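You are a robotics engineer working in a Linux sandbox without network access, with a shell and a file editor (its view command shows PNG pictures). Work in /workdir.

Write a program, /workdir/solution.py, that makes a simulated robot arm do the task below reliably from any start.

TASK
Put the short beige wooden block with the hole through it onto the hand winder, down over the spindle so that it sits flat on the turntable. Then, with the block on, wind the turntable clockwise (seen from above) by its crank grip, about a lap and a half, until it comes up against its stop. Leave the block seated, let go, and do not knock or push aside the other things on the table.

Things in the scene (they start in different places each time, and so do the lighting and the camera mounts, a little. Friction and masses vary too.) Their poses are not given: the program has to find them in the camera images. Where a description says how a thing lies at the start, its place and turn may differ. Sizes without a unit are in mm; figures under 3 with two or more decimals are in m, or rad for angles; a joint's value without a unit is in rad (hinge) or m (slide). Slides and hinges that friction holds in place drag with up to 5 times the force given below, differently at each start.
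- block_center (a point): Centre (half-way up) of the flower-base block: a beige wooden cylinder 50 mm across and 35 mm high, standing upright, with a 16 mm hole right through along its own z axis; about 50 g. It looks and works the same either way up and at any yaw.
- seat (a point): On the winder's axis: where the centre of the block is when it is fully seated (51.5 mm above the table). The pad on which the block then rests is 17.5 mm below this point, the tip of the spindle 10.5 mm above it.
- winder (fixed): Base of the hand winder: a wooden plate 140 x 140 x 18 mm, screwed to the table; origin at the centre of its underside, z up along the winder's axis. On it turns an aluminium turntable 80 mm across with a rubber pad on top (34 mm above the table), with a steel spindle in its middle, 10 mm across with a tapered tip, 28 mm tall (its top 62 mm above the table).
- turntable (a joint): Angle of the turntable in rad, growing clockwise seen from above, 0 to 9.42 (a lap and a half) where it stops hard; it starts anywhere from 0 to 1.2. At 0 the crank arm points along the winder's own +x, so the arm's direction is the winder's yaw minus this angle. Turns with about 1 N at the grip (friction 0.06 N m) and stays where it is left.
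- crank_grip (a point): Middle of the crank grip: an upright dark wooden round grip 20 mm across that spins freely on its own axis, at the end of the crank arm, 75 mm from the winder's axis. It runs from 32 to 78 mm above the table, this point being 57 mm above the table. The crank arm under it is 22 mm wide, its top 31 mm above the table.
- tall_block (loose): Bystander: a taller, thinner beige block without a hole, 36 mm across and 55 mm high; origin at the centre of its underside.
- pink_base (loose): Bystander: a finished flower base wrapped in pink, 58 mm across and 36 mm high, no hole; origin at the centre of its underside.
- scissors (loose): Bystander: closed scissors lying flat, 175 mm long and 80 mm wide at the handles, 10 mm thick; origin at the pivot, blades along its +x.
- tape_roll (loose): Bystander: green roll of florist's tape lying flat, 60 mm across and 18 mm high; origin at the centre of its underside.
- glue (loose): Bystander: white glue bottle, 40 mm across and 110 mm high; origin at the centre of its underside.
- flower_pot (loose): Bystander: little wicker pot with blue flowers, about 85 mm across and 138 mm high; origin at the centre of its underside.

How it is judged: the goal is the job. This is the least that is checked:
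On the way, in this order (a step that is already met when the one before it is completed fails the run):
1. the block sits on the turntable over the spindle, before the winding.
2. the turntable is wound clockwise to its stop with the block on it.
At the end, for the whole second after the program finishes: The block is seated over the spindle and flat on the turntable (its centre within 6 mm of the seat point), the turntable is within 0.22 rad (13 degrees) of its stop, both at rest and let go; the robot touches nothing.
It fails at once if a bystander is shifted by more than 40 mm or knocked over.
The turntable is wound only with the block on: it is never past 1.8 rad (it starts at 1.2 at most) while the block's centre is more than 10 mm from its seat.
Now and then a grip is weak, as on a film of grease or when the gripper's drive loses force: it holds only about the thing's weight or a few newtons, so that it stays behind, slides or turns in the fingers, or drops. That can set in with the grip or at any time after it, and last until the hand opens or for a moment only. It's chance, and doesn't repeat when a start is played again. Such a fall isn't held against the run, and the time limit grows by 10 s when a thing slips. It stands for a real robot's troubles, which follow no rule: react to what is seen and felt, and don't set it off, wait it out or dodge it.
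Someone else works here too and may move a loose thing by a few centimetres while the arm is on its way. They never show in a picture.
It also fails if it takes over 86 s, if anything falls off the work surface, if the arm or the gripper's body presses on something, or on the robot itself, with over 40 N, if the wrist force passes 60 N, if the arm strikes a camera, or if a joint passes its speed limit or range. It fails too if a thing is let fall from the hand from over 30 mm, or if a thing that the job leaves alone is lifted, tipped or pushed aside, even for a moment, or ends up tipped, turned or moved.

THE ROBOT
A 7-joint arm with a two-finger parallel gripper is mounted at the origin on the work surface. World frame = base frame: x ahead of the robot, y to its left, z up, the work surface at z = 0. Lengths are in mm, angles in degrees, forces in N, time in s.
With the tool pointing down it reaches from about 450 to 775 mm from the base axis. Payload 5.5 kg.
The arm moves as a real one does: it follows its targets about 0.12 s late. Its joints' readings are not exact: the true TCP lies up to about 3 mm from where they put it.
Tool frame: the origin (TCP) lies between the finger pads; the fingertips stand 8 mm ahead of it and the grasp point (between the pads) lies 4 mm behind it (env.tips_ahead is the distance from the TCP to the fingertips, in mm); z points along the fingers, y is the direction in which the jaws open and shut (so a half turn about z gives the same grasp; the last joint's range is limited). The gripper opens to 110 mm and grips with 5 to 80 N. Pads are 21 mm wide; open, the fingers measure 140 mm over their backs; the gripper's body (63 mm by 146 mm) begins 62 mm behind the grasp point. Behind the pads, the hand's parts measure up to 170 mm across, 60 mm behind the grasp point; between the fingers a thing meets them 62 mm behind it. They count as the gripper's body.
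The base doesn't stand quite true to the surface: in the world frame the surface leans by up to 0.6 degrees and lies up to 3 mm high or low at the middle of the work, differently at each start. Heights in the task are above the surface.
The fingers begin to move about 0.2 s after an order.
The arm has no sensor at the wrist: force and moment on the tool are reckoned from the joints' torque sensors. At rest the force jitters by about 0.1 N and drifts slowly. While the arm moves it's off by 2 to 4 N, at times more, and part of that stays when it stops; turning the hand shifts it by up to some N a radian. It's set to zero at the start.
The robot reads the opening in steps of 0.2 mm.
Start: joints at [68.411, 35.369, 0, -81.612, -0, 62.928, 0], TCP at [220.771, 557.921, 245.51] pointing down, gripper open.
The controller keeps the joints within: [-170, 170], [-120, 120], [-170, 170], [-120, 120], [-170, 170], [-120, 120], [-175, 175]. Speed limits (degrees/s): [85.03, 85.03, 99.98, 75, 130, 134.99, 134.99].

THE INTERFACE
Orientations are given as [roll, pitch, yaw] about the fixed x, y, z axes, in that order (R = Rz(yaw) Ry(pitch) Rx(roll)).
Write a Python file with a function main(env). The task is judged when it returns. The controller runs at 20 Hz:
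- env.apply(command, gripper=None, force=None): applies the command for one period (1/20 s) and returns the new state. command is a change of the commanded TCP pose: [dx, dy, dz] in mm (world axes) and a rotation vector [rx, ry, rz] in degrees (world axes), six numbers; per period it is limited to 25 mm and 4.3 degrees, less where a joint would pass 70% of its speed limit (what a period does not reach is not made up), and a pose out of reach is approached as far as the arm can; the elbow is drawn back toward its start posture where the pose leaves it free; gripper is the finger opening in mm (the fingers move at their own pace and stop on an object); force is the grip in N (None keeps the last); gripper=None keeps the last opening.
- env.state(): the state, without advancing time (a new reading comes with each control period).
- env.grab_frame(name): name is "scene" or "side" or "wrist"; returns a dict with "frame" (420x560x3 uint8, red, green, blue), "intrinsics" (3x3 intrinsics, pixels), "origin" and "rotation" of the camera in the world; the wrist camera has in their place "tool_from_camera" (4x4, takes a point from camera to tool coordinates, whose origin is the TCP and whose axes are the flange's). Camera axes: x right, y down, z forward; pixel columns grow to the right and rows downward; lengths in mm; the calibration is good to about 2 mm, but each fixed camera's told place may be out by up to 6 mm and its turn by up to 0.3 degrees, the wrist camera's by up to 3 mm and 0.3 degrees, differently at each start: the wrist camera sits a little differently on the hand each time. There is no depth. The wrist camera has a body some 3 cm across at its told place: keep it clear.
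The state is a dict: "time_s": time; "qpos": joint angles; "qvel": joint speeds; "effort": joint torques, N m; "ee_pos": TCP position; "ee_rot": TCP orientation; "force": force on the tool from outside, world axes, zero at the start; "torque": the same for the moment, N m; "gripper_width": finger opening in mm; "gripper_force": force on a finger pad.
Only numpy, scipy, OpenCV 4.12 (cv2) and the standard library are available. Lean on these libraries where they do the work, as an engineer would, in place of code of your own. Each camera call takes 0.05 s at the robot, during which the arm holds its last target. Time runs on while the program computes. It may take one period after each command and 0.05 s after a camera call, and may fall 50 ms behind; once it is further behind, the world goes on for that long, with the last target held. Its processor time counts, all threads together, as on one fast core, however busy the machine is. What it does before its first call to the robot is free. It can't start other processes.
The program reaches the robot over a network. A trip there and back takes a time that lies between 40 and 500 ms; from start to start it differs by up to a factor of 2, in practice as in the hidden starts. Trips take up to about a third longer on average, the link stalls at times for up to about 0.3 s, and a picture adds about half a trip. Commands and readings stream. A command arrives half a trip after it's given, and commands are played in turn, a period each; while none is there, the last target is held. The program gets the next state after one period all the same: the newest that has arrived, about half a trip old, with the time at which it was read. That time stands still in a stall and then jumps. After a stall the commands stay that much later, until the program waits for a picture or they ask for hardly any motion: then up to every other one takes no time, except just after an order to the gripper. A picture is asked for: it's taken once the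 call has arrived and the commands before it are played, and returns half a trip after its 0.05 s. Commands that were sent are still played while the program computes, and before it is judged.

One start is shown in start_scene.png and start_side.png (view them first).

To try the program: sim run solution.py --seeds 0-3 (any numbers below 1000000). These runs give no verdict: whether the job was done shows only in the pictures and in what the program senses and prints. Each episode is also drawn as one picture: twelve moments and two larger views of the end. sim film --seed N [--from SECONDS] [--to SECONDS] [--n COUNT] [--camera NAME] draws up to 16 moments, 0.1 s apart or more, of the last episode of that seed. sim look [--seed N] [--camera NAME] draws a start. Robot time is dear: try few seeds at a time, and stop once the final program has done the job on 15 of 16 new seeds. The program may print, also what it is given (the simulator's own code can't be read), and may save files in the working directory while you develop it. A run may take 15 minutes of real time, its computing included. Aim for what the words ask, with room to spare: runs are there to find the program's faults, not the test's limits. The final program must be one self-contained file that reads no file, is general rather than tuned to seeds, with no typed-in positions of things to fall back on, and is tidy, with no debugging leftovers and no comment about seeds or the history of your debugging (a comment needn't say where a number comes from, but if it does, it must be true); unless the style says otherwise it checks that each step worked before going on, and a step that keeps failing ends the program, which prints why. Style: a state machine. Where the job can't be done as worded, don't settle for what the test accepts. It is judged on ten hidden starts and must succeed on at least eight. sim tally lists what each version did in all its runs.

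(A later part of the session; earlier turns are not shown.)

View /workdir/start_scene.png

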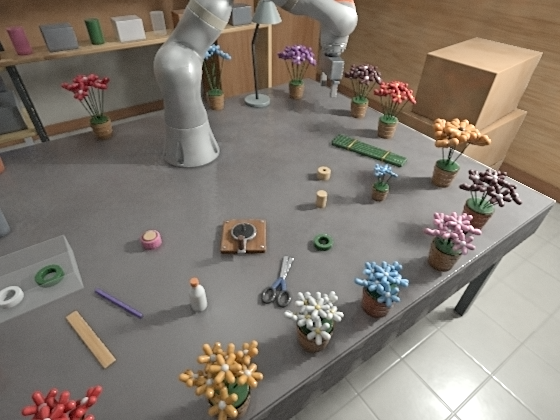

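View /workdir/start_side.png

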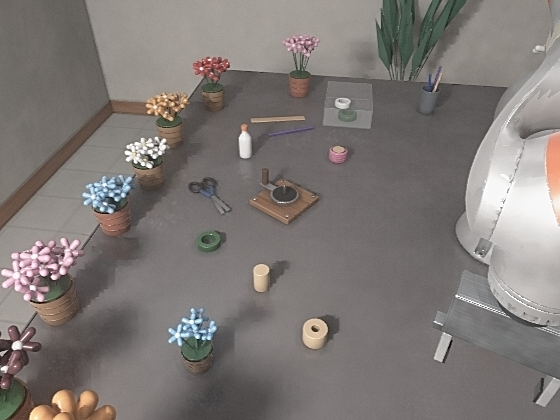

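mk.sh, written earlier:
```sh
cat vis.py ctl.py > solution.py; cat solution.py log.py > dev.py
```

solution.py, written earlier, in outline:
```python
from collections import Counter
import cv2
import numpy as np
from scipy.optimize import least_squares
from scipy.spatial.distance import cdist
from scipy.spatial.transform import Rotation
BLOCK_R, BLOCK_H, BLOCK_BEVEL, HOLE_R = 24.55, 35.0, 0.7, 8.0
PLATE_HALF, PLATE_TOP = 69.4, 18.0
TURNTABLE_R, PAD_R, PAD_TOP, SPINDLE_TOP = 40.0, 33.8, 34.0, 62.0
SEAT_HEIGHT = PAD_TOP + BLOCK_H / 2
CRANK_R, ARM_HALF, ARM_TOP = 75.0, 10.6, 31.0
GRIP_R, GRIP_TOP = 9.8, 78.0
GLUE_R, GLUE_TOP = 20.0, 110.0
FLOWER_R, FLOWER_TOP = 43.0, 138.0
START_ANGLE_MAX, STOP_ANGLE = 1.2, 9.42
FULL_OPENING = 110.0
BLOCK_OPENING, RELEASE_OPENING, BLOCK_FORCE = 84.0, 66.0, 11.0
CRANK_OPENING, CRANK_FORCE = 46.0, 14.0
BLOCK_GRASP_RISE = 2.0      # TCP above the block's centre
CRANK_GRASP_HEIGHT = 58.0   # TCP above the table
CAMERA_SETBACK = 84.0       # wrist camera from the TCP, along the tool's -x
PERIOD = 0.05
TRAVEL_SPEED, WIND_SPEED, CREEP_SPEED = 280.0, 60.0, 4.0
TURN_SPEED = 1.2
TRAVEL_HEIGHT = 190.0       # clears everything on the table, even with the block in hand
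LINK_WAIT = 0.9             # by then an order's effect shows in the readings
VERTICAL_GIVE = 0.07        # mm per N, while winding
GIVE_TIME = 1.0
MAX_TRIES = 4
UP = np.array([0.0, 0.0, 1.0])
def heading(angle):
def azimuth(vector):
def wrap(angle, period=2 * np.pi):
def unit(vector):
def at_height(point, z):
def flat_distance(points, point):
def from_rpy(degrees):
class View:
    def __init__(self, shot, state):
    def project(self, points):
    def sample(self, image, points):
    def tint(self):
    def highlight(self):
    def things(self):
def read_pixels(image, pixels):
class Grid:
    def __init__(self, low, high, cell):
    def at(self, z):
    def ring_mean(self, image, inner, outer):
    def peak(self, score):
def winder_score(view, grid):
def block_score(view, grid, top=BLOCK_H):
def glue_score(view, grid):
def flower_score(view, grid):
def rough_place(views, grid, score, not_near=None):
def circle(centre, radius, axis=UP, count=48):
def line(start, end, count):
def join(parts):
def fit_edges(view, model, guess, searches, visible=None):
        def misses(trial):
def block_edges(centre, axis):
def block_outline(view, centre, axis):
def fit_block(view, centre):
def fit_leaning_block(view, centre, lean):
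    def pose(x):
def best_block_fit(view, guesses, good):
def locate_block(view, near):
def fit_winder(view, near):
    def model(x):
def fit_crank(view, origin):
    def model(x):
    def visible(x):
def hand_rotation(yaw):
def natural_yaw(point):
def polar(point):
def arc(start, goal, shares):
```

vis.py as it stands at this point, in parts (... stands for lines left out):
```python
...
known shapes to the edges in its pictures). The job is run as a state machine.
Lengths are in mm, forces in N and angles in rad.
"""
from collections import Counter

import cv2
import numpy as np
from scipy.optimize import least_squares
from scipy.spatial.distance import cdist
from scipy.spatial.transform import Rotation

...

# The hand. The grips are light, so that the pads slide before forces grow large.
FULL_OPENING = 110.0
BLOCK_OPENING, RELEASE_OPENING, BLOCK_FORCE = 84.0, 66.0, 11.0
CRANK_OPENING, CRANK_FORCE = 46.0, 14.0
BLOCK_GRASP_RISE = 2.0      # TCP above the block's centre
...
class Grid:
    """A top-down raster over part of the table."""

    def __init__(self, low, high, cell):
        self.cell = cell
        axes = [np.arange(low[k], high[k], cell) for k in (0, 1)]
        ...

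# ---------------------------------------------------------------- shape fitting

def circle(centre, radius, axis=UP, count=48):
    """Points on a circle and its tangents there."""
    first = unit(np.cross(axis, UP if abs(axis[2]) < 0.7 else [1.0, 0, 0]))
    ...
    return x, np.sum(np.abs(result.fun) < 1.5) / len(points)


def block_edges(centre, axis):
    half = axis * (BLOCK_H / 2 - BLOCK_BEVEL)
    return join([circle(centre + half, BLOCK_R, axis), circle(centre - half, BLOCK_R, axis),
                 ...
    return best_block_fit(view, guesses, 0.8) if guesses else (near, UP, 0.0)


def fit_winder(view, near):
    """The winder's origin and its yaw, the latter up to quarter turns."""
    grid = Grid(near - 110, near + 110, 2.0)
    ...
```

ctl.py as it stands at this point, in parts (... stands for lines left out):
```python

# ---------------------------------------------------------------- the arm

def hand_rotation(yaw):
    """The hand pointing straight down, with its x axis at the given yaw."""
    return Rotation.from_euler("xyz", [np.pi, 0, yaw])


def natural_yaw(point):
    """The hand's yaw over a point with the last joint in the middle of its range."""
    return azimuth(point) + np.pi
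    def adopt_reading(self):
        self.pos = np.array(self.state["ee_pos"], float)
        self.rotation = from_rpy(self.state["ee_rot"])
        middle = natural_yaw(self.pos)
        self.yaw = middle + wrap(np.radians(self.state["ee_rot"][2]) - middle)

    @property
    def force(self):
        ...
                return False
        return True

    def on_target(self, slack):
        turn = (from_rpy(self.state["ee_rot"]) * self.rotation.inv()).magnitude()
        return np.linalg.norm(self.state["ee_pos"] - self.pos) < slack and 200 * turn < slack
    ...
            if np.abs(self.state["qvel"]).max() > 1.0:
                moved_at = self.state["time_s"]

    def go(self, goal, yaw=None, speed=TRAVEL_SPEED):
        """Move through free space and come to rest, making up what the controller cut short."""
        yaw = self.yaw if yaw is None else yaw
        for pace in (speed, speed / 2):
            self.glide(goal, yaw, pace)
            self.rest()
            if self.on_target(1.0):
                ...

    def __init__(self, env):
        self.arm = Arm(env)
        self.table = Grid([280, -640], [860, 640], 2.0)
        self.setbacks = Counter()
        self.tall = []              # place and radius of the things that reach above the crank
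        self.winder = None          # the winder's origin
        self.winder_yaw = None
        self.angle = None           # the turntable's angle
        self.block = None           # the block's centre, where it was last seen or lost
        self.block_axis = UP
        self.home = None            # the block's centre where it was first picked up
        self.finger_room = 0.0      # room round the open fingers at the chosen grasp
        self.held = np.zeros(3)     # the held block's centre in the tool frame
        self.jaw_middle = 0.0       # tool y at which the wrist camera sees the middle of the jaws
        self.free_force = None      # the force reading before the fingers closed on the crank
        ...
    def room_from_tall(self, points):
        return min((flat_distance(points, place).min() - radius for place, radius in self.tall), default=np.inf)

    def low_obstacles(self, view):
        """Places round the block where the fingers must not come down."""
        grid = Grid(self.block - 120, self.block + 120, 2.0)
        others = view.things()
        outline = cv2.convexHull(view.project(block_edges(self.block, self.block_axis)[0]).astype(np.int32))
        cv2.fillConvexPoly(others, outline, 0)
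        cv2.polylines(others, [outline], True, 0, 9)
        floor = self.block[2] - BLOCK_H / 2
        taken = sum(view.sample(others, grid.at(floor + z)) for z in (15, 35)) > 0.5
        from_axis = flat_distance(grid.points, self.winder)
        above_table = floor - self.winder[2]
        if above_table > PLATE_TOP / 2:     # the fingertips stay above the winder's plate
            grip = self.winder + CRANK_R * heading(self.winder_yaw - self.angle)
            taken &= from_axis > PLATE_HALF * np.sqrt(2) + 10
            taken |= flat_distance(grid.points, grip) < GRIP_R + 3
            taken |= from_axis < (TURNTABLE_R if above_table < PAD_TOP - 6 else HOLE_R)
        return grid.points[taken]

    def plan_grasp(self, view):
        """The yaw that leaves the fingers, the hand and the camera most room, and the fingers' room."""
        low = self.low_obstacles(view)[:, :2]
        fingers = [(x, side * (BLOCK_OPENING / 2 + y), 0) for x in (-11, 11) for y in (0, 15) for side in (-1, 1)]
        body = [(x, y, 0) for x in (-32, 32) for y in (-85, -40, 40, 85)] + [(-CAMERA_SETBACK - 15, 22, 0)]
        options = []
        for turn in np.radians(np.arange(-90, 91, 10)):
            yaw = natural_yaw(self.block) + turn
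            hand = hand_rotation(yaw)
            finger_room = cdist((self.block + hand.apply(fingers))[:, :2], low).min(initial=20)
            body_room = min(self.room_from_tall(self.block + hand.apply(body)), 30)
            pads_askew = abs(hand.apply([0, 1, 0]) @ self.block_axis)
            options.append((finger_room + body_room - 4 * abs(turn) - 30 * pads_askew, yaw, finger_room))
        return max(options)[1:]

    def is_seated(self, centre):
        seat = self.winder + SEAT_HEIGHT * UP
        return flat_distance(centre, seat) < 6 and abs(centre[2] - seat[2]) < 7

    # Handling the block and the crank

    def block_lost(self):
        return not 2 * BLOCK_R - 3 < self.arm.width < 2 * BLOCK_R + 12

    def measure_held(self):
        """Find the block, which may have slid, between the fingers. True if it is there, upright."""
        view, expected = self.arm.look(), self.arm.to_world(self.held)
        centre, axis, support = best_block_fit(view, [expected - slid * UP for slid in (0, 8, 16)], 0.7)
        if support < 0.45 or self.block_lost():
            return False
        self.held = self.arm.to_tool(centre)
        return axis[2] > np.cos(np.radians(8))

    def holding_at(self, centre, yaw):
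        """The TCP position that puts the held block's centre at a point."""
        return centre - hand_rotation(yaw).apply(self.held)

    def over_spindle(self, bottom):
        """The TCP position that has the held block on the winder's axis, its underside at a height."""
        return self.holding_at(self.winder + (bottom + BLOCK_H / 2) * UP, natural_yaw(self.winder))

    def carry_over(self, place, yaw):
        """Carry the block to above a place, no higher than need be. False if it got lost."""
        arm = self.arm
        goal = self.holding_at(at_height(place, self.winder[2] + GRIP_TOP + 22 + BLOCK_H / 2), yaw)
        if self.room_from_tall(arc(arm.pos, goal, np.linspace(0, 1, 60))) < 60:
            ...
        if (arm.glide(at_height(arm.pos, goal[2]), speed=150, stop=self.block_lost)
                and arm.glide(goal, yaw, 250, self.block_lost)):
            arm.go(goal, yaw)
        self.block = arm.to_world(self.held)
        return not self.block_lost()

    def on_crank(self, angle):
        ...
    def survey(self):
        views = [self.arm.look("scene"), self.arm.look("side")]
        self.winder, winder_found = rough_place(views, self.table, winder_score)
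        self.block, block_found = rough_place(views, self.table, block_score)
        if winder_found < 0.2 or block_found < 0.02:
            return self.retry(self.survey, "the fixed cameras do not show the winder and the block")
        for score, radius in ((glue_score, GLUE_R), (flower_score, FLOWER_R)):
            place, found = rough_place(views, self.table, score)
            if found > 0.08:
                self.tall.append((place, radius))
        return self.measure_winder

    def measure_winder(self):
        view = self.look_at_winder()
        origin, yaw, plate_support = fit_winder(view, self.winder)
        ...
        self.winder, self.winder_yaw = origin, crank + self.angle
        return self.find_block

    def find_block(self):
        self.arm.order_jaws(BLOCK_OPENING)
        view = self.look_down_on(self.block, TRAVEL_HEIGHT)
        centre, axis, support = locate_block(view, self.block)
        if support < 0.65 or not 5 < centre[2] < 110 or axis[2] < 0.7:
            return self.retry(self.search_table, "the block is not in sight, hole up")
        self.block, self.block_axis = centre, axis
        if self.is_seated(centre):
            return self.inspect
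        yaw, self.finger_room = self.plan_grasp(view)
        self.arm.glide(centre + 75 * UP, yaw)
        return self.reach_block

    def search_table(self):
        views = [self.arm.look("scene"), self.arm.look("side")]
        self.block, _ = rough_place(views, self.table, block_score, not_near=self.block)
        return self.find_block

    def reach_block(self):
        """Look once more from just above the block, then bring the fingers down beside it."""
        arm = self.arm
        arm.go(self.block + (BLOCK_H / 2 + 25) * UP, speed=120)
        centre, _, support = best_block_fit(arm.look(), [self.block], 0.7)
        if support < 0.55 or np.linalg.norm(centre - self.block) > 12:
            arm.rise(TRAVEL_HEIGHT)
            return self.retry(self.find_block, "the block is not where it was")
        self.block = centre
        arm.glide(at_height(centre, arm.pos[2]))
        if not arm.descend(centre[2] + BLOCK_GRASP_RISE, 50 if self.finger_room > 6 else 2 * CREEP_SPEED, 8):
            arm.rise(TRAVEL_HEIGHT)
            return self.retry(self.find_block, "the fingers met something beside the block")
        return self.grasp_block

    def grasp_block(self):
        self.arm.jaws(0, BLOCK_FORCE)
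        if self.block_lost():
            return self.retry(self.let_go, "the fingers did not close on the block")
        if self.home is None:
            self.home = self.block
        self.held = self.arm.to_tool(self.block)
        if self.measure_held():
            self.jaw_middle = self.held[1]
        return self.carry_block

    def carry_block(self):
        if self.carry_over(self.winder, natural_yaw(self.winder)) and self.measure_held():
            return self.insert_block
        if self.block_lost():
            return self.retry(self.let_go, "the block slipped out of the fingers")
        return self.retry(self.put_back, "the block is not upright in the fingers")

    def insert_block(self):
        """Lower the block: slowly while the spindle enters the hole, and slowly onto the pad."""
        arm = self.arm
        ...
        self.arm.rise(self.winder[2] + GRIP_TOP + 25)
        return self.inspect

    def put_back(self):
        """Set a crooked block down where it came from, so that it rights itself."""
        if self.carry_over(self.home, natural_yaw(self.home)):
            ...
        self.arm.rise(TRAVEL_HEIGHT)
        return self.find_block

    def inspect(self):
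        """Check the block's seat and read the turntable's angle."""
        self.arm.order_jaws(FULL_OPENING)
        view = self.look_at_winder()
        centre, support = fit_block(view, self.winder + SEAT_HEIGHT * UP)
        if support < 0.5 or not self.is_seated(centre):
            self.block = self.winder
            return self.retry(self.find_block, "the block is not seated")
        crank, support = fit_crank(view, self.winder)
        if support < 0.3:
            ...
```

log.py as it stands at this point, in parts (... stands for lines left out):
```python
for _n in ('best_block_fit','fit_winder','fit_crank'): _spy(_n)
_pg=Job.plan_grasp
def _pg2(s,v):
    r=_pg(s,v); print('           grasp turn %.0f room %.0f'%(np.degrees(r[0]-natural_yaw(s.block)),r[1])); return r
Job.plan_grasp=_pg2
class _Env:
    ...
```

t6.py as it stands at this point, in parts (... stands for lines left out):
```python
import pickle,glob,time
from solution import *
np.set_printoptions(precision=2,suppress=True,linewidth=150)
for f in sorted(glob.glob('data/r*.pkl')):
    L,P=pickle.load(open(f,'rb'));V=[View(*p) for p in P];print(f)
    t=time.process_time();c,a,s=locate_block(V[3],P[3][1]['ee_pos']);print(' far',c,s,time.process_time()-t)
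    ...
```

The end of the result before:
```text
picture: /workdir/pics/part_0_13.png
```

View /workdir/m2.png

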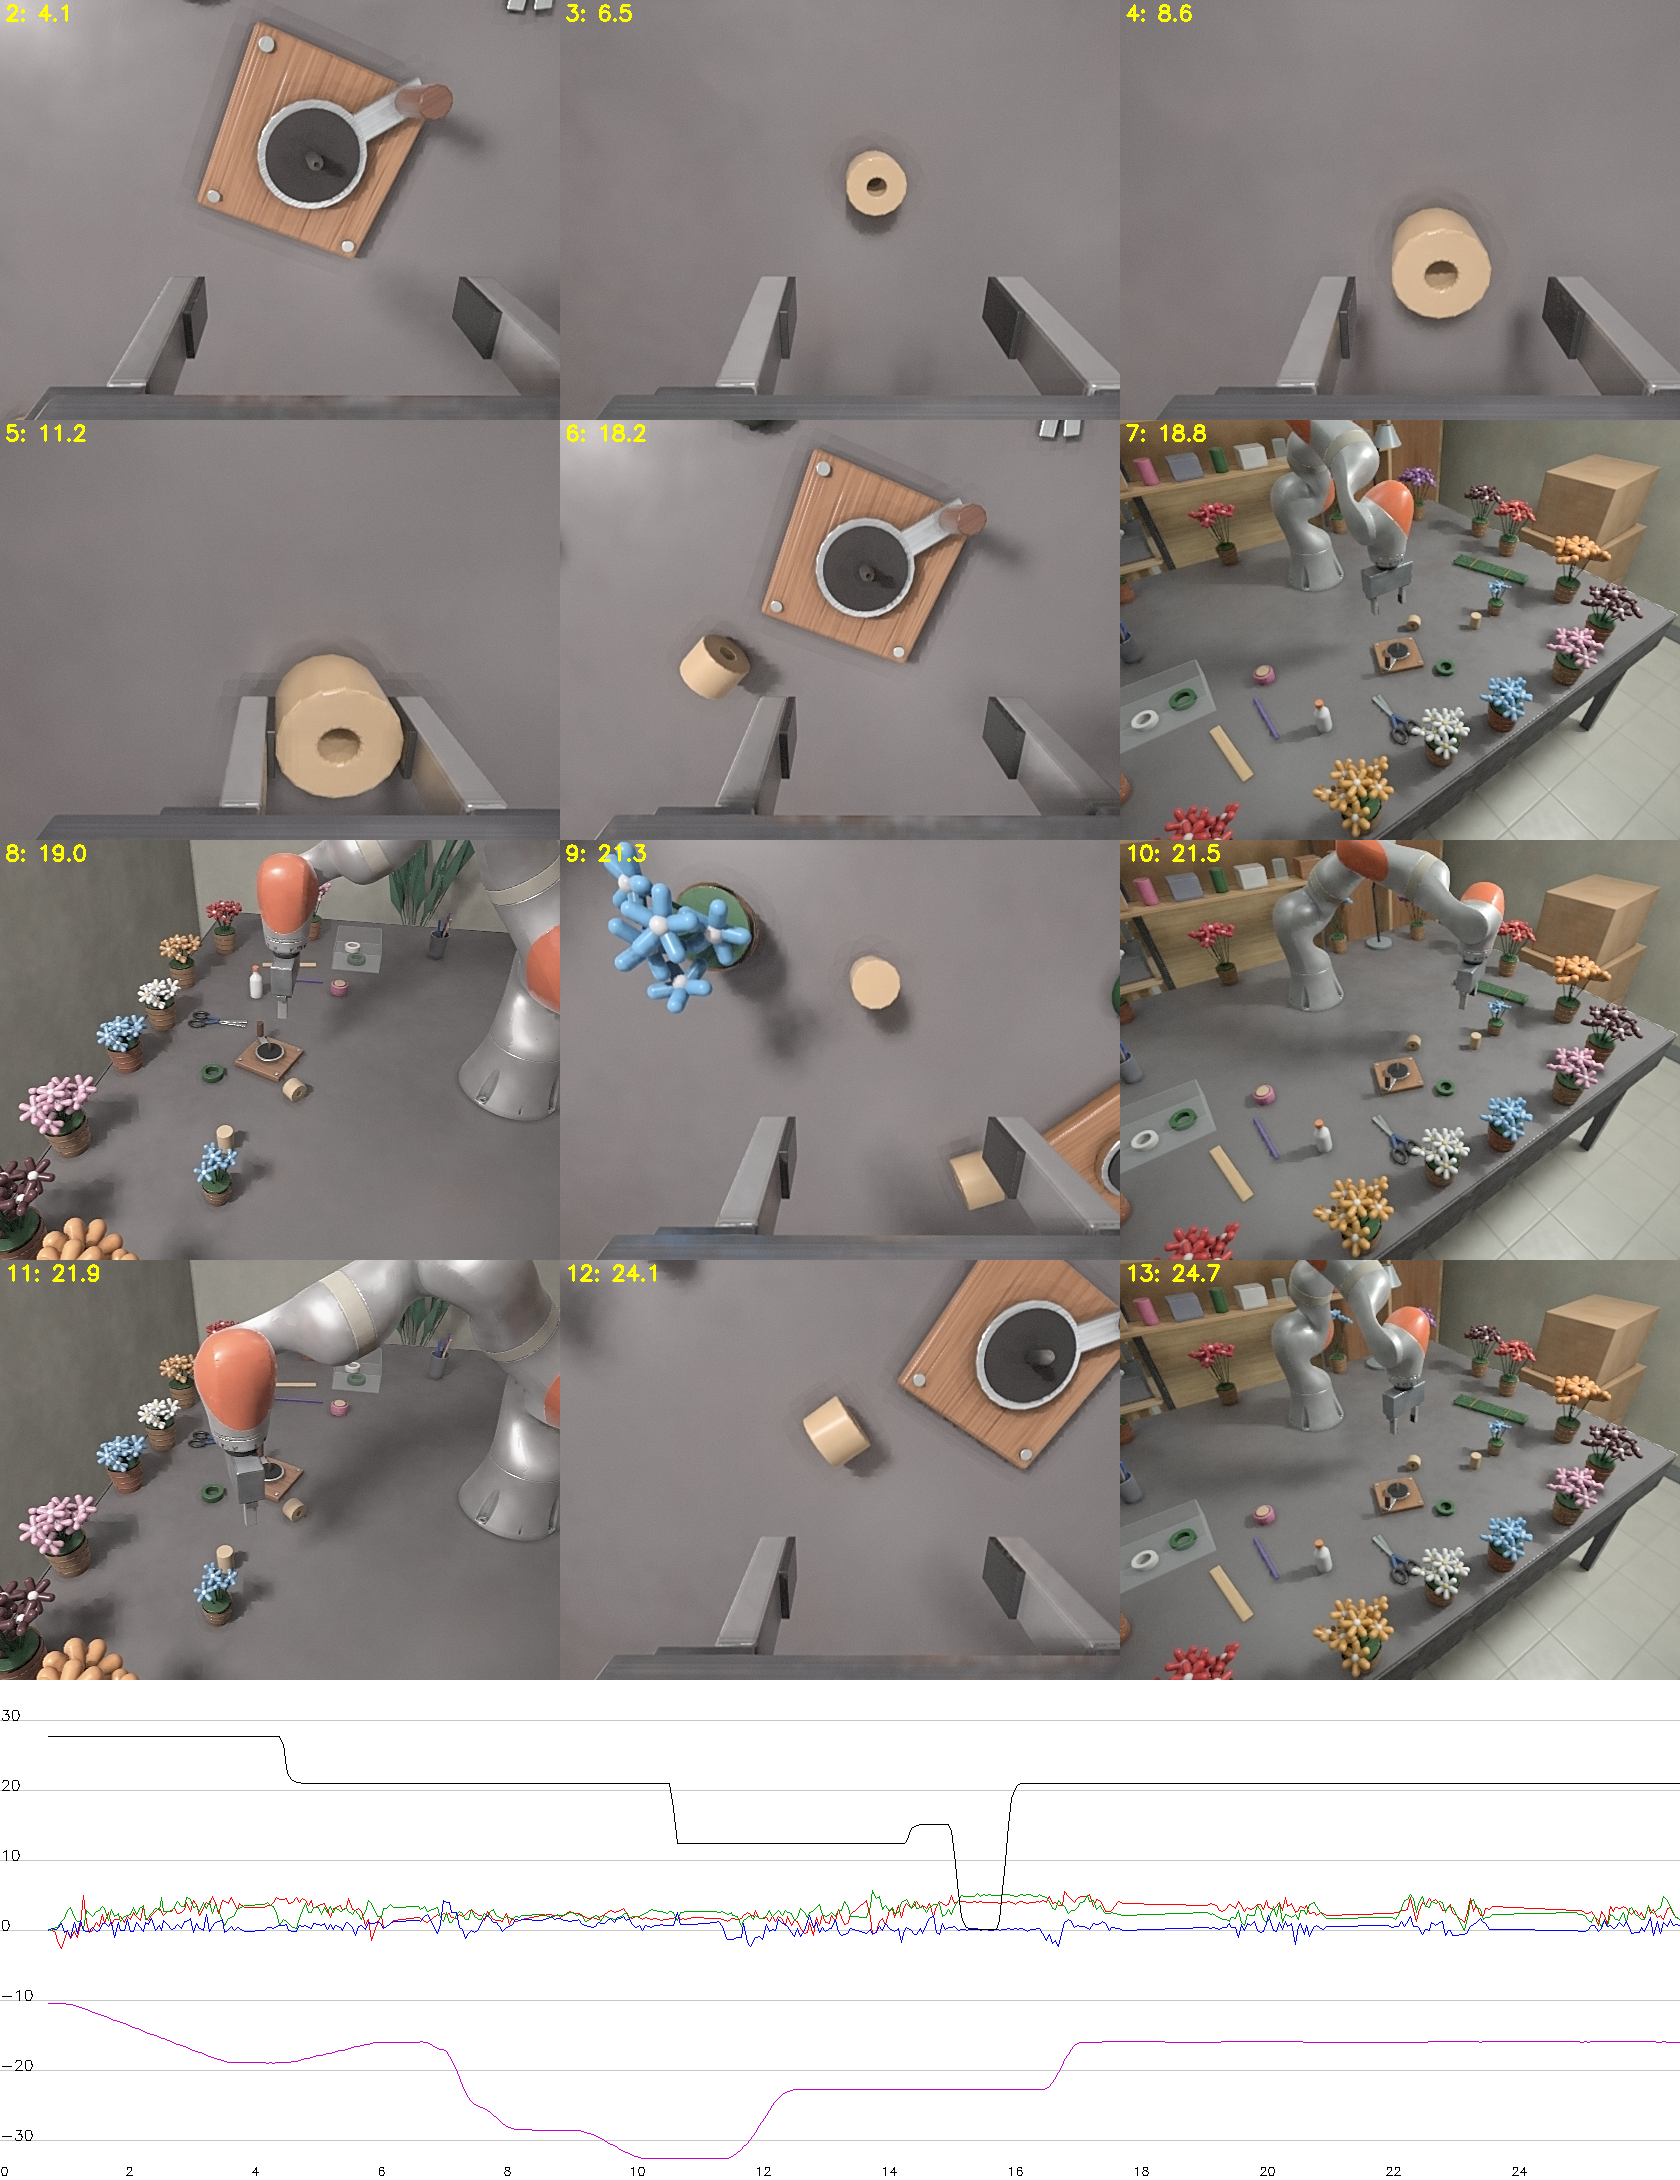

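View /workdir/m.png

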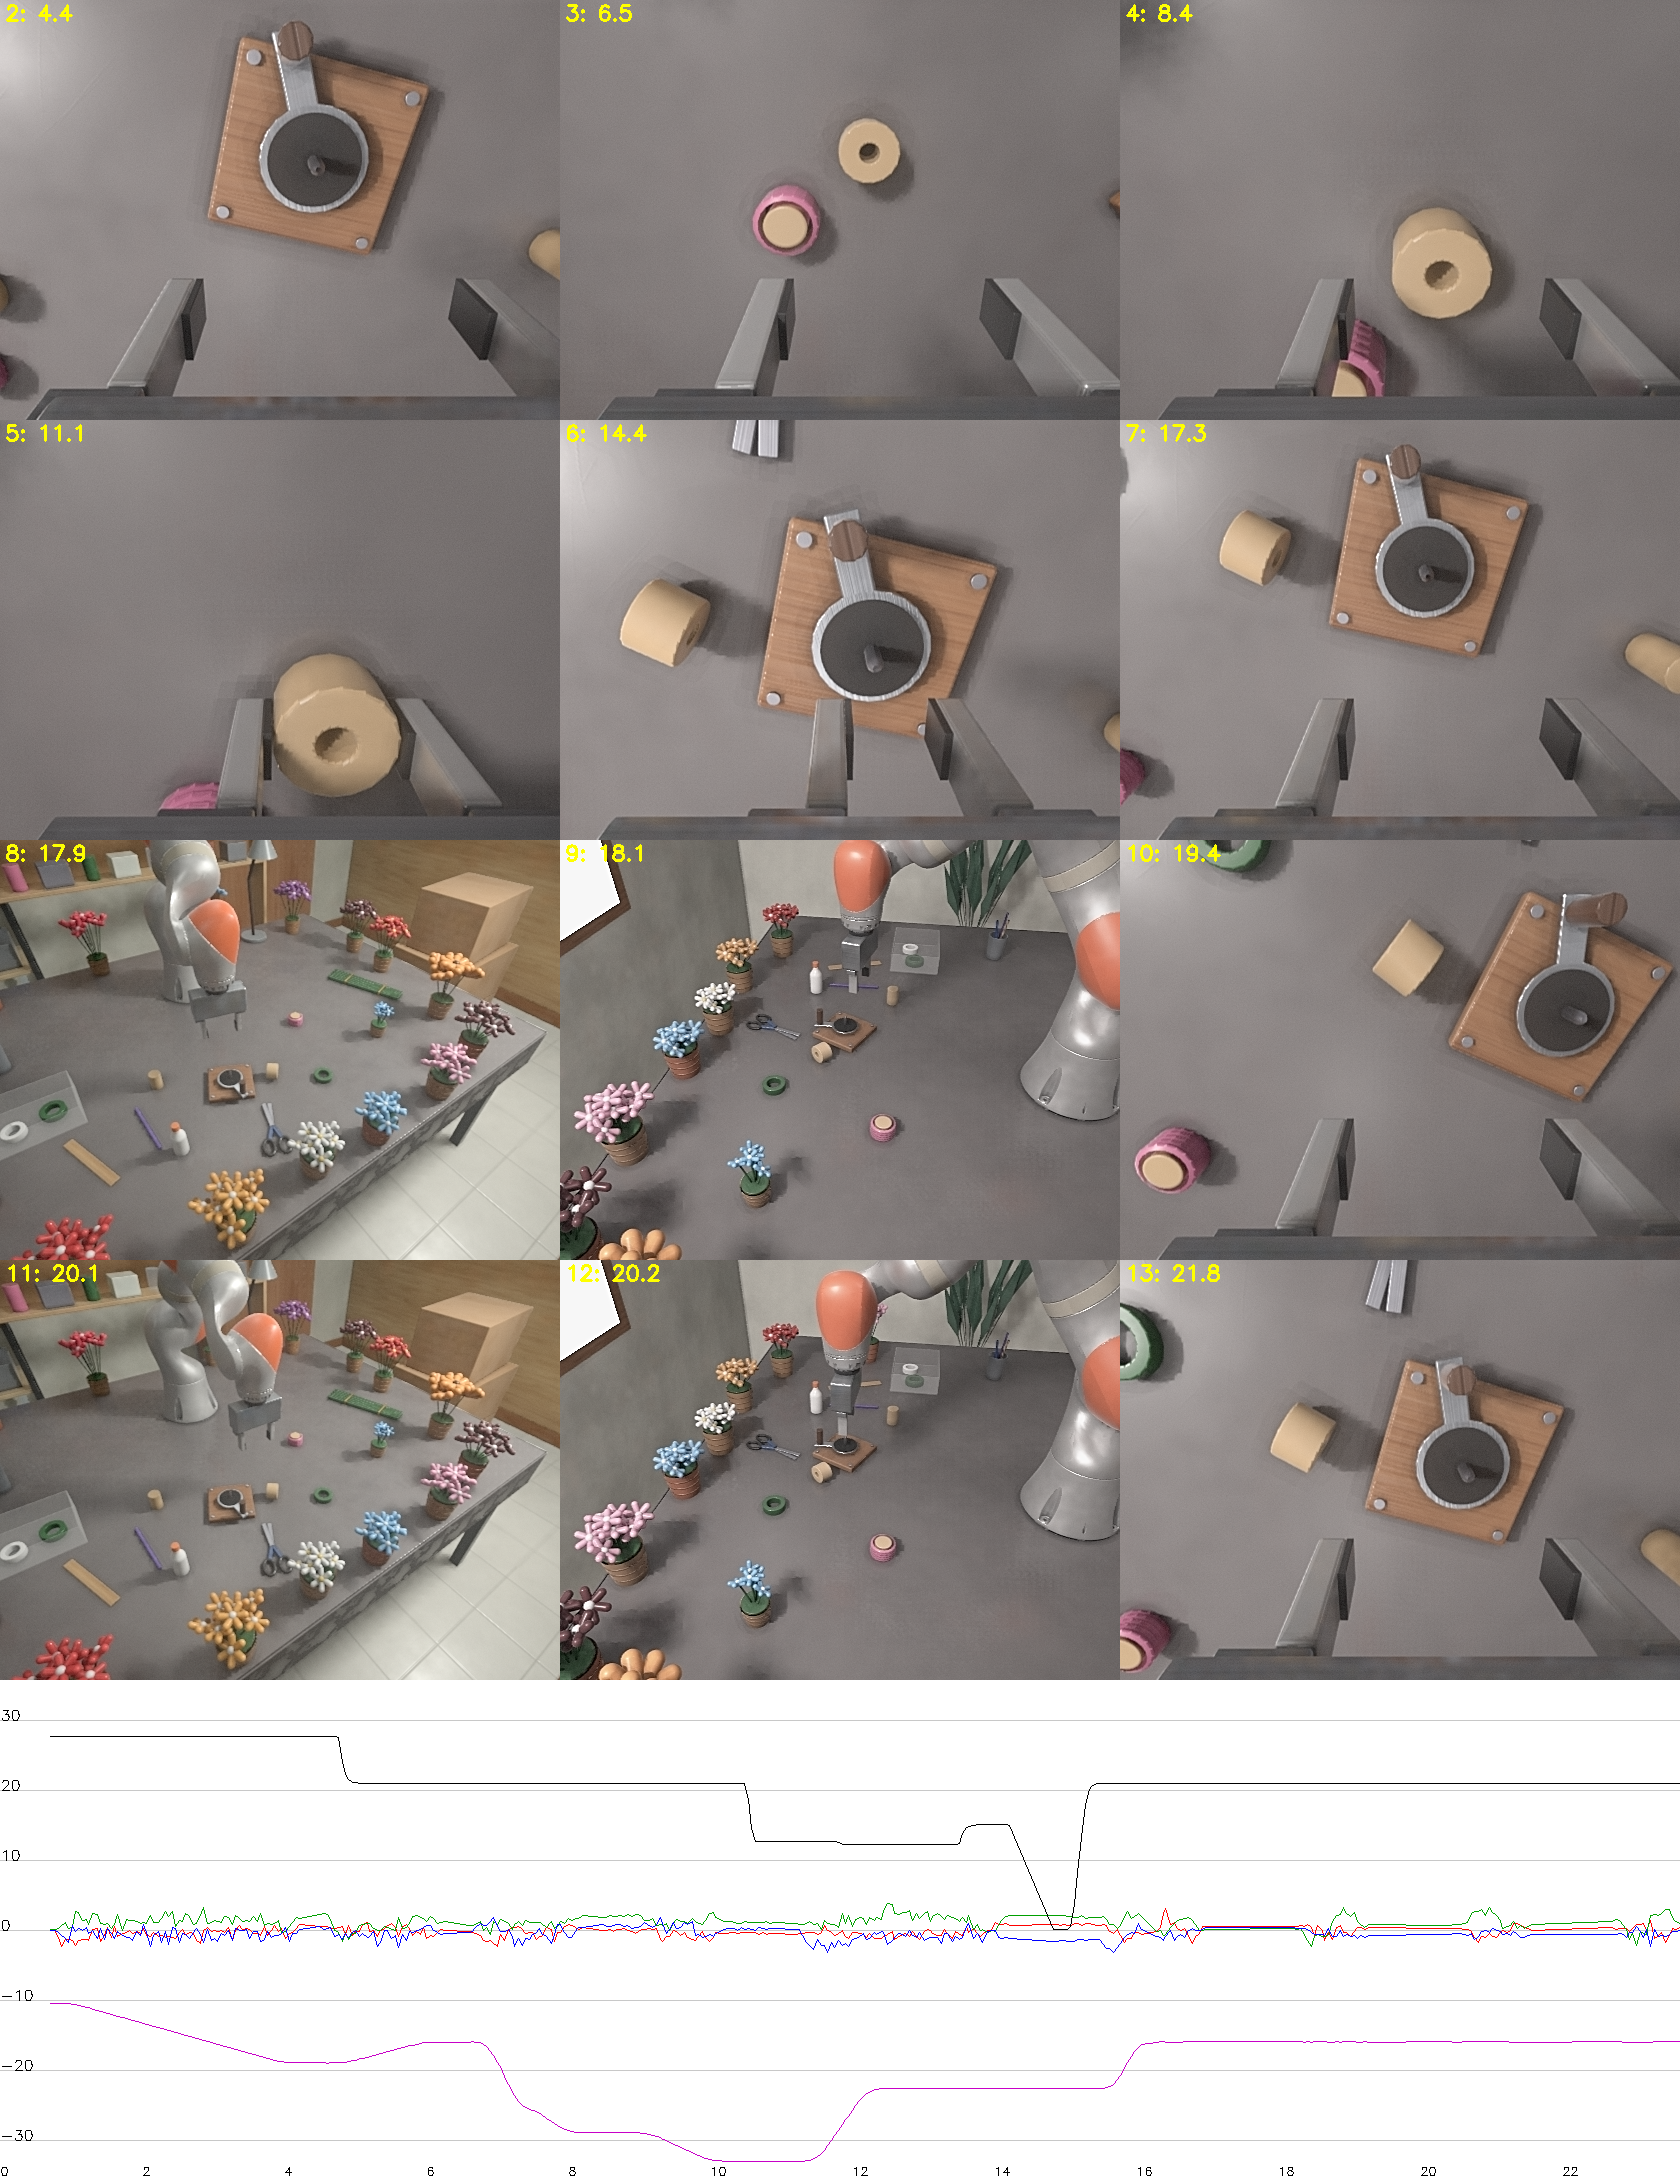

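```bash
cd /workdir; python3 - <<'E'
s=open('vis.py').read()
a=s.index('def circle('); b=s.index('def line(')
s=s[:a]+'''def circle(centre, radius, count):
    """Points on a level circle and its tangents there."""
    outward = heading(np.linspace(0, 2 * np.pi, count, endpoint=False))
    return centre + radius * outward, np.cross(UP, outward)


'''+s[b:]
s=s.replace('count=64','64').replace('count=96','96').replace('count=24','24')
a=s.index('def block_edges('); b=s.index('def fit_winder')
s=s[:a]+'''def block_model():
    """Edge points and tangents in the block's own frame: two rims, two holes, lines along the wall."""
    half = (BLOCK_H / 2 - BLOCK_BEVEL) * UP
    rims = [circle(end, BLOCK_R, 48) for end in (half, -half)]
    holes = [circle(end, HOLE_R, 24) for end in (half, -half)]
    wall = [line(point - 0.8 * half, point + 0.8 * half, 8) for point in circle(0, BLOCK_R, 48)[0]]
    return join(rims + holes + wall)


BLOCK_POINTS, BLOCK_TANGENTS = block_model()


def block_outline(eye):
    """Which BLOCK_POINTS lie on the outline or round a hole in sight, from an eye in the block's frame."""
    wall_seen = circle(0, 1, 48)[0] @ eye > BLOCK_R
    ends = (1, -1)
    rims = [wall_seen != (end * eye[2] > BLOCK_H / 2) for end in ends]
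    holes = [np.full(24, end * unit(eye)[2] > 0.5) for end in ends]
    sides = (wall_seen != np.roll(wall_seen, 1)) & (abs(unit(eye)[2]) < 0.75)
    return np.concatenate(rims + holes + [np.repeat(sides, 8)])


class Block(NamedTuple):
    centre: np.ndarray
    axis: np.ndarray = UP
    support: float = 0.0

    @property
    def lean(self):
        return np.arccos(min(1.0, abs(self.axis[2])))

    @property
    def frame(self):
        return Rotation.align_vectors(self.axis, UP)[0]


def fit_block(view, guess, may_turn=False):
    """Fit the block's centre, and its axis too if it may have turned."""
    start = guess.frame

    def frame(x):
        return start * Rotation.from_rotvec([x[3], x[4], 0]) if may_turn else start

    def model(x):
        return x[:3] + frame(x).apply(BLOCK_POINTS), frame(x).apply(BLOCK_TANGENTS)
    x, support = fit_edges(view, model, [*guess.centre, 0, 0] if may_turn else guess.centre, (12, 6, 3, 2),
                           lambda x: block_outline(frame(x).inv().apply(view.origin - x[:3])))
    plausible = np.linalg.norm(x[:3] - guess.centre) < 45 and x[2] > 5
    return Block(x[:3], frame(x).apply(UP), support if plausible else 0.0)


def best_block_fit(view, upright, turned, good):
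    """The best fit from the upright guesses, unless it is poor and a turned guess does much better."""
    def best(guesses, may_turn):
        fits = (fit_block(view, guess, may_turn) for guess in guesses)
        return max(fits, key=lambda fit: fit.support, default=Block(np.zeros(3)))
    standing = best(upright, False)
    if standing.support >= good:
        return standing
    other = best(turned, True)
    return other if other.support > standing.support + 0.15 else standing


def turned_guesses(centre, lean, count):
    """Blocks that lean by the same angle in all directions."""
    sides = np.linspace(0, 2 * np.pi, count, endpoint=False)
    return [Block(centre, np.sin(lean) * side + np.cos(lean) * UP) for side in heading(sides)]


def locate_block(view, near):
    """The block in a wrist picture: on the table or on the winder, standing, leaning or lying."""
    grid = Grid(near - 170, near + 170, 2.0)
    upright, turned = [], []
    for floor in (0, PLATE_TOP, PAD_TOP):
        place, score = grid.peak(block_score(view, grid, floor + BLOCK_H))
        if score > 0.03:
            upright.append(Block(at_height(place, floor + BLOCK_H / 2)))
    pale = view.sample(view.wood * (view.rgb[..., 1] > 0.75 * view.rgb[..., 0]), grid.at(BLOCK_H))
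    blobs = grid.ring_mean(pale, 0, BLOCK_R + 2) - grid.ring_mean(pale, BLOCK_R + 10, BLOCK_R + 18)
    for _ in range(2):
        place, score = grid.peak(blobs)
        blobs[flat_distance(grid.points, place) < 2 * BLOCK_R] = 0
        if score > 0.55:
            centre = at_height(place, BLOCK_H)
            turned += turned_guesses(centre, 0.5, 6) + turned_guesses(centre, 1.4, 9)
    return best_block_fit(view, upright, turned, 0.8)


'''+s[b:]
s=s.replace('from collections import Counter\n','from collections import Counter\nfrom typing import NamedTuple\n')
s=s.replace("BLOCK_OPENING, RELEASE_OPENING","BLOCK_OPENING, NARROW_OPENING")
s=s.replace('''tool's -x
''','''tool's -x
STAND_UP_TILT = 1.0         # turns a lying block far enough that it settles upright when let go
''')
s=s.replace('''    def __init__(self, low, high, cell):''','''    def __init__(self, low, high, cell):''')
open('vis.py','w').write(s)

s=open('ctl.py').read()
def rep(a,b,n=1):
    global s
    assert s.count(a)>=1,a
    s=s.replace(a,b)
def span(a,b,new):
    global s
    i=s.index(a);j=s.index(b,i);s=s[:i]+new+s[j:]
span('def hand_rotation','def natural_yaw','''def hand_rotation(yaw, tilt=0.0):
    """The hand pointing down with its x axis at yaw, then leaning that way by tilt (camera side up)."""
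    return Rotation.from_euler("xyz", [np.pi, tilt, yaw])


''')
rep('''        middle = natural_yaw(self.pos)
        self.yaw = middle + wrap(np.radians(self.state["ee_rot"][2]) - middle)
''','''        _, self.tilt, yaw = np.radians(self.state["ee_rot"])
        self.yaw = natural_yaw(self.pos) + wrap(yaw - natural_yaw(self.pos))
''')
span('    def step(','    def on_target','''    def step(self, pos, angles=None):
        """One period towards a position and, if given, a yaw and a tilt."""
        if angles is not None:
            self.yaw, self.tilt = angles
        rotation = hand_rotation(self.yaw, self.tilt)
        turn = (rotation * self.rotation.inv()).as_rotvec(degrees=True)
        self.state = self.env.apply(np.r_[pos - self.pos, turn])
        self.pos, self.rotation = np.array(pos), rotation

    def glide(self, goal, yaw=None, speed=TRAVEL_SPEED, stop=None, tilt=None):
        """Move without waiting for the arm to arrive. False if stop() ended the move early."""
        turn = 0.0 if yaw is None else yaw - self.yaw
        lean = 0.0 if tilt is None else tilt - self.tilt
        outward, swing, rise = polar(goal) - polar(self.pos)
        length = np.linalg.norm([1.3 * outward, swing * polar(goal)[0], rise])
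        turn_time = (max(abs(turn), abs(turn - swing)) + 2.2 * abs(lean)) / TURN_SPEED
        shares = ramp(max(length, turn_time * speed), speed)
        for pos, angles in zip(arc(self.pos, goal, shares), np.outer(shares, [turn, lean]) + [self.yaw, self.tilt]):
            self.step(pos, angles)
            if stop and stop():
                return False
        return True

''')
rep('''    def go(self, goal, yaw=None, speed=TRAVEL_SPEED):''','''    def go(self, goal, yaw=None, speed=TRAVEL_SPEED, tilt=0.0):''')
rep('self.glide(goal, yaw, pace)','self.glide(goal, yaw, pace, tilt=tilt)')
rep('Grid([280, -640], [860, 640], 2.0)','Grid([200, -640], [860, 640], 2.0)')
span('        self.block = None ','        self.held = np.zeros','''        self.clutter = None         # places on the table that were taken at the start
        self.block = None           # the block, where it was last seen or lost
        self.finger_room = 0.0      # room round the open fingers at the chosen grasp
''')
span('    def low_obstacles','    def is_seated','''    def low_obstacles(self, view):
        """Places round the block where the fingers must not come down."""
        centre = self.block.centre
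        grid = Grid(centre - 120, centre + 120, 2.0)
        others = view.things()
        outline = cv2.convexHull(view.project(centre + self.block.frame.apply(BLOCK_POINTS)).astype(np.int32))
        cv2.fillConvexPoly(others, outline, 0)
        cv2.polylines(others, [outline], True, 0, 9)
        taken = sum(view.sample(others, grid.at(centre[2] + z)) for z in (0, BLOCK_H / 2)) > 0.5
        tips = centre[2] + BLOCK_GRASP_RISE - self.arm.env.tips_ahead - self.winder[2]
        if tips > PLATE_TOP + 3:    # only the winder's upper parts count
            from_axis = flat_distance(grid.points, self.winder)
            crank = heading(self.winder_yaw - self.angle)
            taken &= from_axis > PLATE_HALF * np.sqrt(2) + 10
            taken |= from_axis < (TURNTABLE_R if tips < PAD_TOP + 3 else HOLE_R)
            for radius in (45, 60, CRANK_R) if tips < ARM_TOP + 3 else (CRANK_R,):
                taken |= flat_distance(grid.points, self.winder + radius * crank) < ARM_HALF + 3
        return grid.points[taken]

    def plan_grasp(self, view):
        """The yaw and opening that leave the hand most room, and the fingers' room there."""
        centre, low = self.block.centre, self.low_obstacles(view)[:, :2]
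        body = [(x, y, 0) for x in (-32, 32) for y in (-85, -40, 40, 85)] + [(-CAMERA_SETBACK - 15, 22, 0)]
        options = []
        for turn, opening in product(np.radians(np.arange(-90, 91, 5)), (BLOCK_OPENING, NARROW_OPENING)):
            yaw = natural_yaw(centre) + turn
            hand = hand_rotation(yaw)
            fingers = [(x, side * (opening / 2 + y), 0) for x in (-11, 11) for y in (0, 15) for side in (-1, 1)]
            finger_room = cdist((centre + hand.apply(fingers))[:, :2], low).min(initial=20)
            body_room = min(self.room_from_tall(centre + hand.apply(body)), 30)
            pads_askew = abs(hand.apply([0, 1, 0]) @ self.block.axis)
            merit = finger_room + body_room + 0.4 * opening - 4 * abs(turn) - 100 * pads_askew
            options.append((merit, yaw, opening, finger_room))
        return max(options)[1:]

    def plan_set_down(self):
        """A free place for the block, and a yaw at which the hand has room to lean sideways there."""
        hand = np.array([(x, y, 0) for x in range(-40, 141, 30) for y in range(-90, 91, 30)])
        wrist = np.array([(x, y, 0) for x in range(0, 321, 40) for y in (-85, 0, 85)])
        clutter = cKDTree(self.clutter)
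        options = []
        for radius, angle, side in product(range(490, 620, 30), np.arange(-0.7, 0.71, 0.05), (-1, 1)):
            place = radius * heading(angle)
            yaw = natural_yaw(place) + side * np.pi / 2
            under_hand, under_wrist = (place + hand_rotation(yaw).apply(part) for part in (hand, wrist))
            room = min(clutter.query(under_hand)[0].min(), self.room_from_tall(under_wrist),
                       flat_distance(under_hand, self.winder).min() - 120, 40)
            effort = flat_distance(place, self.arm.pos) / 50 + 3 * abs(yaw - self.arm.yaw)
            options.append((room - effort, at_height(place, self.winder[2]), yaw))
        return max(options, key=lambda option: option[0])[1:]

''')
span('    def measure_held','    def over_spindle','''    def measure_held(self):
        """Find the block, which may have slid, between the fingers. True if it is there, upright."""
        view, expected = self.arm.look(), self.arm.to_world(self.held)
        block = best_block_fit(view, [Block(expected - slid * UP) for slid in (0, 8, 16)],
                               turned_guesses(expected, 0.4, 8), 0.7)
        if block.support < 0.45 or self.block_lost():
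            return False
        self.held = self.arm.to_tool(block.centre)
        return block.lean < 0.14

    def holding_at(self, centre, yaw, tilt=0.0):
        """The TCP position that puts the held block's centre at a point."""
        return centre - hand_rotation(yaw, tilt).apply(self.held)

''')
rep('''        self.block = arm.to_world(self.held)
''','''        self.block = self.block._replace(centre=arm.to_world(self.held))
''')
rep('''        self.block, block_found = rough_place(views, self.table, block_score)
''','''        place, block_found = rough_place(views, self.table, block_score)
        self.block = Block(place)
''')
rep('''                self.tall.append((place, radius))
''','''                self.tall.append((place, radius))
        taken = np.minimum(*(view.sample(view.things(), self.table.at(8)) for view in views))
        self.clutter = self.table.points[taken > 0.5]
''')
span('    def find_block','    def insert_block','''    def find_block(self):
        view = self.look_down_on(self.block.centre, TRAVEL_HEIGHT)
        block = locate_block(view, self.block.centre)
        if block.support < 0.65:
            return self.retry(self.search_table, "the block is not in sight")
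        self.block = block
        if self.is_seated(block.centre) and block.lean < 0.14:
            return self.inspect
        yaw, opening, self.finger_room = self.plan_grasp(view)
        self.arm.order_jaws(opening)
        self.arm.glide(block.centre + 80 * UP, yaw)
        return self.reach_block

    def search_table(self):
        views = [self.arm.look("scene"), self.arm.look("side")]
        self.block = Block(rough_place(views, self.table, block_score, not_near=self.block.centre)[0])
        return self.find_block

    def reach_block(self):
        """Look once more from just above the block, then bring the fingers down beside it."""
        arm, expected = self.arm, self.block
        arm.go(expected.centre + (BLOCK_R + 20) * UP, speed=120)
        self.block = fit_block(arm.look(), expected, may_turn=expected.lean > 0)
        centre = self.block.centre
        if self.block.support < 0.55 or np.linalg.norm(centre - expected.centre) > 12:
            self.block = expected
            return self.retry(self.let_go, "the block is not where it was")
        arm.glide(at_height(centre, arm.pos[2]))
        if not arm.descend(centre[2] + BLOCK_GRASP_RISE, 50 if self.finger_room > 6 else 2 * CREEP_SPEED, 8):
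            return self.retry(self.withdraw, "the fingers met something beside the block")
        return self.grasp_block

    def grasp_block(self):
        self.arm.jaws(0, BLOCK_FORCE)
        if self.block_lost():
            return self.retry(self.let_go, "the fingers did not close on the block")
        self.held = self.arm.to_tool(self.block.centre)
        if self.block.lean > 0.14:
            return self.retry(self.stand_up, "the block is not upright")
        if self.measure_held():
            self.jaw_middle = self.held[1]
        return self.carry_block

    def carry_block(self):
        if self.carry_over(self.winder, natural_yaw(self.winder)) and self.measure_held():
            return self.insert_block
        if self.block_lost():
            return self.retry(self.let_go, "the block slipped out of the fingers")
        return self.retry(self.stand_up, "the block is not upright")

''')
rep('''            self.block = expected
            return self.retry(self.let_go,''','''            self.block = expected
            return self.retry(self.withdraw,''')
span('    def put_back','    def inspect','''    def stand_up(self):
        """Set a crooked or lying block down in a free place so that it settles upright."""
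        arm, lean = self.arm, self.block.lean
        place, yaw = self.plan_set_down()
        tilt = 0.0
        if lean > 0.6:
            towards = np.sign(self.block.axis[2]) * self.block.axis @ heading(arm.yaw)
            tilt = STAND_UP_TILT if lean > 1.3 or towards < 0 else 0.0
        if not self.carry_over(place, yaw):
            return self.retry(self.let_go, "the block slipped out of the fingers")
        arm.go(self.holding_at(place + 60 * UP, yaw, tilt), speed=120, tilt=tilt)
        for height, speed in ((38, 25), (12, 2 * CREEP_SPEED)):
            if not arm.descend(self.holding_at(place + height * UP, yaw, tilt)[2], speed, 5, self.block_lost):
                break
        self.block = Block(place)
        return self.let_go

    def let_go(self):
        self.arm.jaws(NARROW_OPENING)
        return self.withdraw

    def withdraw(self):
        self.arm.rise(TRAVEL_HEIGHT)
        self.arm.order_jaws(FULL_OPENING)
        return self.find_block

''')
rep('''        tilt = 0.0
        if lean > 0.6:
            towards = np.sign(self.block.axis[2]) * self.block.axis @ heading(arm.yaw)
            tilt = STAND_UP_TILT if lean > 1.3 or towards < 0 else 0.0
''','''        tilt = STAND_UP_TILT if self.block.lean > 0.7 else 0.0
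''')
rep('arm, lean = self.arm, self.block.lean','arm = self.arm')
rep('RELEASE_OPENING','NARROW_OPENING')
rep('''        centre, support = fit_block(view, self.winder + SEAT_HEIGHT * UP)
        if support < 0.5 or not self.is_seated(centre):
            self.block = self.winder
''','''        block = fit_block(view, Block(self.winder + SEAT_HEIGHT * UP))
        if block.support < 0.5 or not self.is_seated(block.centre):
            self.block = Block(self.winder)
''')
open('ctl.py','w').write(s)
s=open('vis.py').read()
s=s.replace('from typing','from itertools import product\nfrom typing').replace('from scipy.spatial.distance','from scipy.spatial import cKDTree\nfrom scipy.spatial.distance')
open('vis.py','w').write(s)
s=open('log.py').read()
s=s.replace("room %.0f'%(np.degrees(r[0]-natural_yaw(s.block)),r[1])","open %.0f room %.0f'%(np.degrees(r[0]-natural_yaw(s.block.centre)),r[1],r[2])")
open('log.py','w').write(s)
E
sh mk.sh; cat > t6.py <<'E'
import pickle,glob,time
from solution import *
np.set_printoptions(precision=2,suppress=True,linewidth=150)
g=Grid([200,-640],[860,640],2.)
for f in sorted(glob.glob('data/r*.pkl')):
    L,P=pickle.load(open(f,'rb'));print(f,rough_place([View(*p) for p in P[:2]],g,block_score))
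    for i,p in enumerate(P):
        if 'tool_from_camera' in p[0] and p[1]['ee_pos'][2]>140:
            t=time.process_time();b=locate_block(View(*p),p[1]['ee_pos']);print('  ',i,b.centre,b.axis,'%.2f %.2fs'%(b.support,time.process_time()-t))
E
python3 t6.py
```

```text
data/r11867.pkl (array([332., 320.,   0.]), np.float32(0.3173247))
   2 [607.47 -29.05  11.93] [0. 0. 1.] 0.36 0.05s
   3 [318.35 293.01  21.75] [0. 0. 1.] 0.99 0.06s
   6 [542.79 138.29  30.35] [-0.79 -0.54 -0.31] 0.83 0.25s
   9 [541.07 138.46  28.55] [ 0.82 -0.55  0.12] 0.82 0.44s
   12 [540.5  138.17  29.17] [-0.75  0.66  0.01] 0.98 0.26s
   15 [539.73 139.87  28.82] [ 0.79 -0.6   0.08] 0.95 0.44s
data/r18992.pkl (array([580., 252.,   0.]), np.float32(0.21421225))
   2 [541.32   6.78  59.99] [0. 0. 1.] 0.36 0.06s
   3 [583.54 272.53  18.91] [0. 0. 1.] 0.97 0.05s
   7 [481.56   6.48  54.63] [0. 0. 1.] 0.90 0.06s
   8 [481.18   7.06  54.92] [0. 0. 1.] 0.90 0.06s
data/r3860.pkl (array([504., 174.,   0.]), np.float32(0.26660308))
   2 [ 588.11 -100.43   30.66] [0. 0. 1.] 0.26 0.07s
   3 [510.55 170.55  17.73] [0. 0. 1.] 0.92 0.06s
   7 [ 545.35 -137.27   54.8 ] [0. 0. 1.] 0.92 0.06s
   8 [ 543.3  -137.74   55.4 ] [0. 0. 1.] 0.85 0.06s
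data/r73442.pkl (array([ 484., -294.,    0.]), np.float32(0.22441909))
   2 [552.6   70.46  30.72] [0.5  0.86 0.11] 0.76 0.45s
   3 [ 484.17 -299.44   16.33] [0. 0. 1.] 0.89 0.05s
   7 [560.77   6.08  55.1 ] [0. 0. 1.] 0.92 0.06s
   8 [560.52   5.67  55.52] [0. 0. 1.] 0.89 0.06s
data/r74475.pkl (array([ 568., -320.,    0.]), np.float32(0.25218043))
   2 [517.03 -52.34  29.72] [0. 0. 1.] 0.26 0.06s
   3 [ 561.55 -319.24   15.52] [0. 0. 1.] 0.90 0.06s
   7 [500.7  -16.08  49.82] [0. 0. 1.] 0.89 0.06s
   8 [499.06 -14.97  49.85] [0. 0. 1.] 0.82 0.06s
data/r793.pkl (array([660., 242.,   0.]), np.float32(0.28895083))
   2 [ 480.99 -335.05   29.96] [-0.1 -0.8  0.6] 0.34 0.23s
   3 [672.95 223.27  19.37] [0. 0. 1.] 0.92 0.06s
   7 [ 452.37 -189.35   50.58] [0. 0. 1.] 0.94 0.06s
   8 [ 450.73 -189.07   52.44] [0. 0. 1.] 0.83 0.06s
data/r83446.pkl (array([582., 188.,   0.]), np.float32(0.34837833))
   2 [584.07 188.59  18.11] [0. 0. 1.] 0.93 0.06s
   3 [582.03 187.06  18.92] [0. 0. 1.] 1.00 0.06s
   7 [645.98  11.37  54.14] [0. 0. 1.] 0.94 0.06s
   8 [646.06  11.31  53.59] [0. 0. 1.] 0.96 0.06s
   9 [646.06   6.06  52.07] [0. 0. 1.] 0.99 0.06s
data/r83950.pkl (array([508., 330.,   0.]), np.float32(0.2927618))
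   2 [562.34   5.86  46.69] [0. 0. 1.] 0.49 0.07s
   3 [502.9  331.96  20.09] [0. 0. 1.] 0.90 0.06s
   6 [502.81 332.14  19.78] [0. 0. 1.] 0.92 0.06s
   10 [546.79  63.15  56.26] [0. 0. 1.] 0.97 0.07s
   11 [545.82  63.56  55.61] [0. 0. 1.] 0.94 0.07s
   12 [545.55  63.06  57.29] [0. 0. 1.] 0.89 0.07s
data/r89410.pkl (array([674., 236.,   0.]), np.float32(0.40665972))
   2 [648.53 -72.58  25.71] [0. 0. 1.] 0.35 0.06s
   3 [677.17 236.24  18.06] [0. 0. 1.] 0.90 0.06s
   7 [641.38 -10.33  50.62] [0. 0. 1.] 0.90 0.06s
   8 [638.58 -11.53  51.1 ] [0. 0. 1.] 0.93 0.06s
data/r90478.pkl (array([520., 168.,   0.]), np.float32(0.23537596))
   2 [ 438.43 -337.35   10.96] [-0.67  0.74  0.1 ] 0.62 0.26s
   3 [522.41 166.84  22.53] [0. 0. 1.] 0.86 0.05s
   7 [ 529.54 -205.04   58.05] [0. 0. 1.] 0.99 0.06s
   8 [ 528.4  -205.41   57.09] [0. 0. 1.] 0.94 0.06s
data/r91633.pkl (array([534., 294.,   0.]), np.float32(0.27231437))
   2 [ 537.56 -280.97   45.34] [0. 0. 1.] 0.17 0.06s
   3 [531.11 287.98  20.1 ] [0. 0. 1.] 0.88 0.06s
   7 [ 595.28 -134.92   54.03] [0. 0. 1.] 0.94 0.06s
   8 [ 594.19 -135.53   53.49] [0. 0. 1.] 0.86 0.06s
data/r92287.pkl (array([520., 272.,   0.]), np.float32(0.38883248))
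   2 [587.     7.3   33.07] [0. 0. 1.] 0.35 0.07s
   3 [516.48 271.91  18.14] [0. 0. 1.] 0.90 0.06s
   7 [624.22  16.82  52.82] [0. 0. 1.] 0.90 0.06s
   8 [622.41  15.15  52.11] [0. 0. 1.] 0.93 0.06s
data/r93289.pkl (array([ 552., -446.,    0.]), np.float32(0.21218382))
   2 [527.85 -64.88  47.35] [0.07 0.98 0.19] 0.61 0.26s
   3 [ 536.07 -424.89   14.92] [0. 0. 1.] 0.96 0.06s
   7 [ 483.65 -107.03   51.2 ] [0. 0. 1.] 0.92 0.06s
   8 [ 481.99 -108.49   51.49] [0. 0. 1.] 0.86 0.06s
data/r95884.pkl (array([516., 202.,   0.]), np.float32(0.26725024))
   2 [604.6  -15.78  29.96] [0. 0. 1.] 0.31 0.06s
   3 [499.46 179.98  18.34] [0. 0. 1.] 0.96 0.05s
   7 [595.48 -72.79  53.44] [0. 0. 1.] 0.90 0.06s
   8 [593.51 -73.33  52.77] [0. 0. 1.] 0.90 0.06s
data/r97931.pkl (array([544., 190.,   0.]), np.float32(0.30375037))
   2 [ 656.72 -174.4    -1.02] [0. 0. 1.] 0.00 0.06s
   3 [542.95 186.02  18.03] [0. 0. 1.] 0.96 0.06s
   7 [651.03  -6.91  28.05] [0.64 0.77 0.  ] 0.98 0.26s
   10 [650.42  -6.29  29.03] [0.64 0.77 0.02] 1.00 0.25s
   13 [651.24  -6.2   27.24] [-0.65 -0.76 -0.  ] 0.97 0.26s
   16 [650.45  -6.32  28.78] [0.64 0.77 0.02] 1.00 0.25s
```

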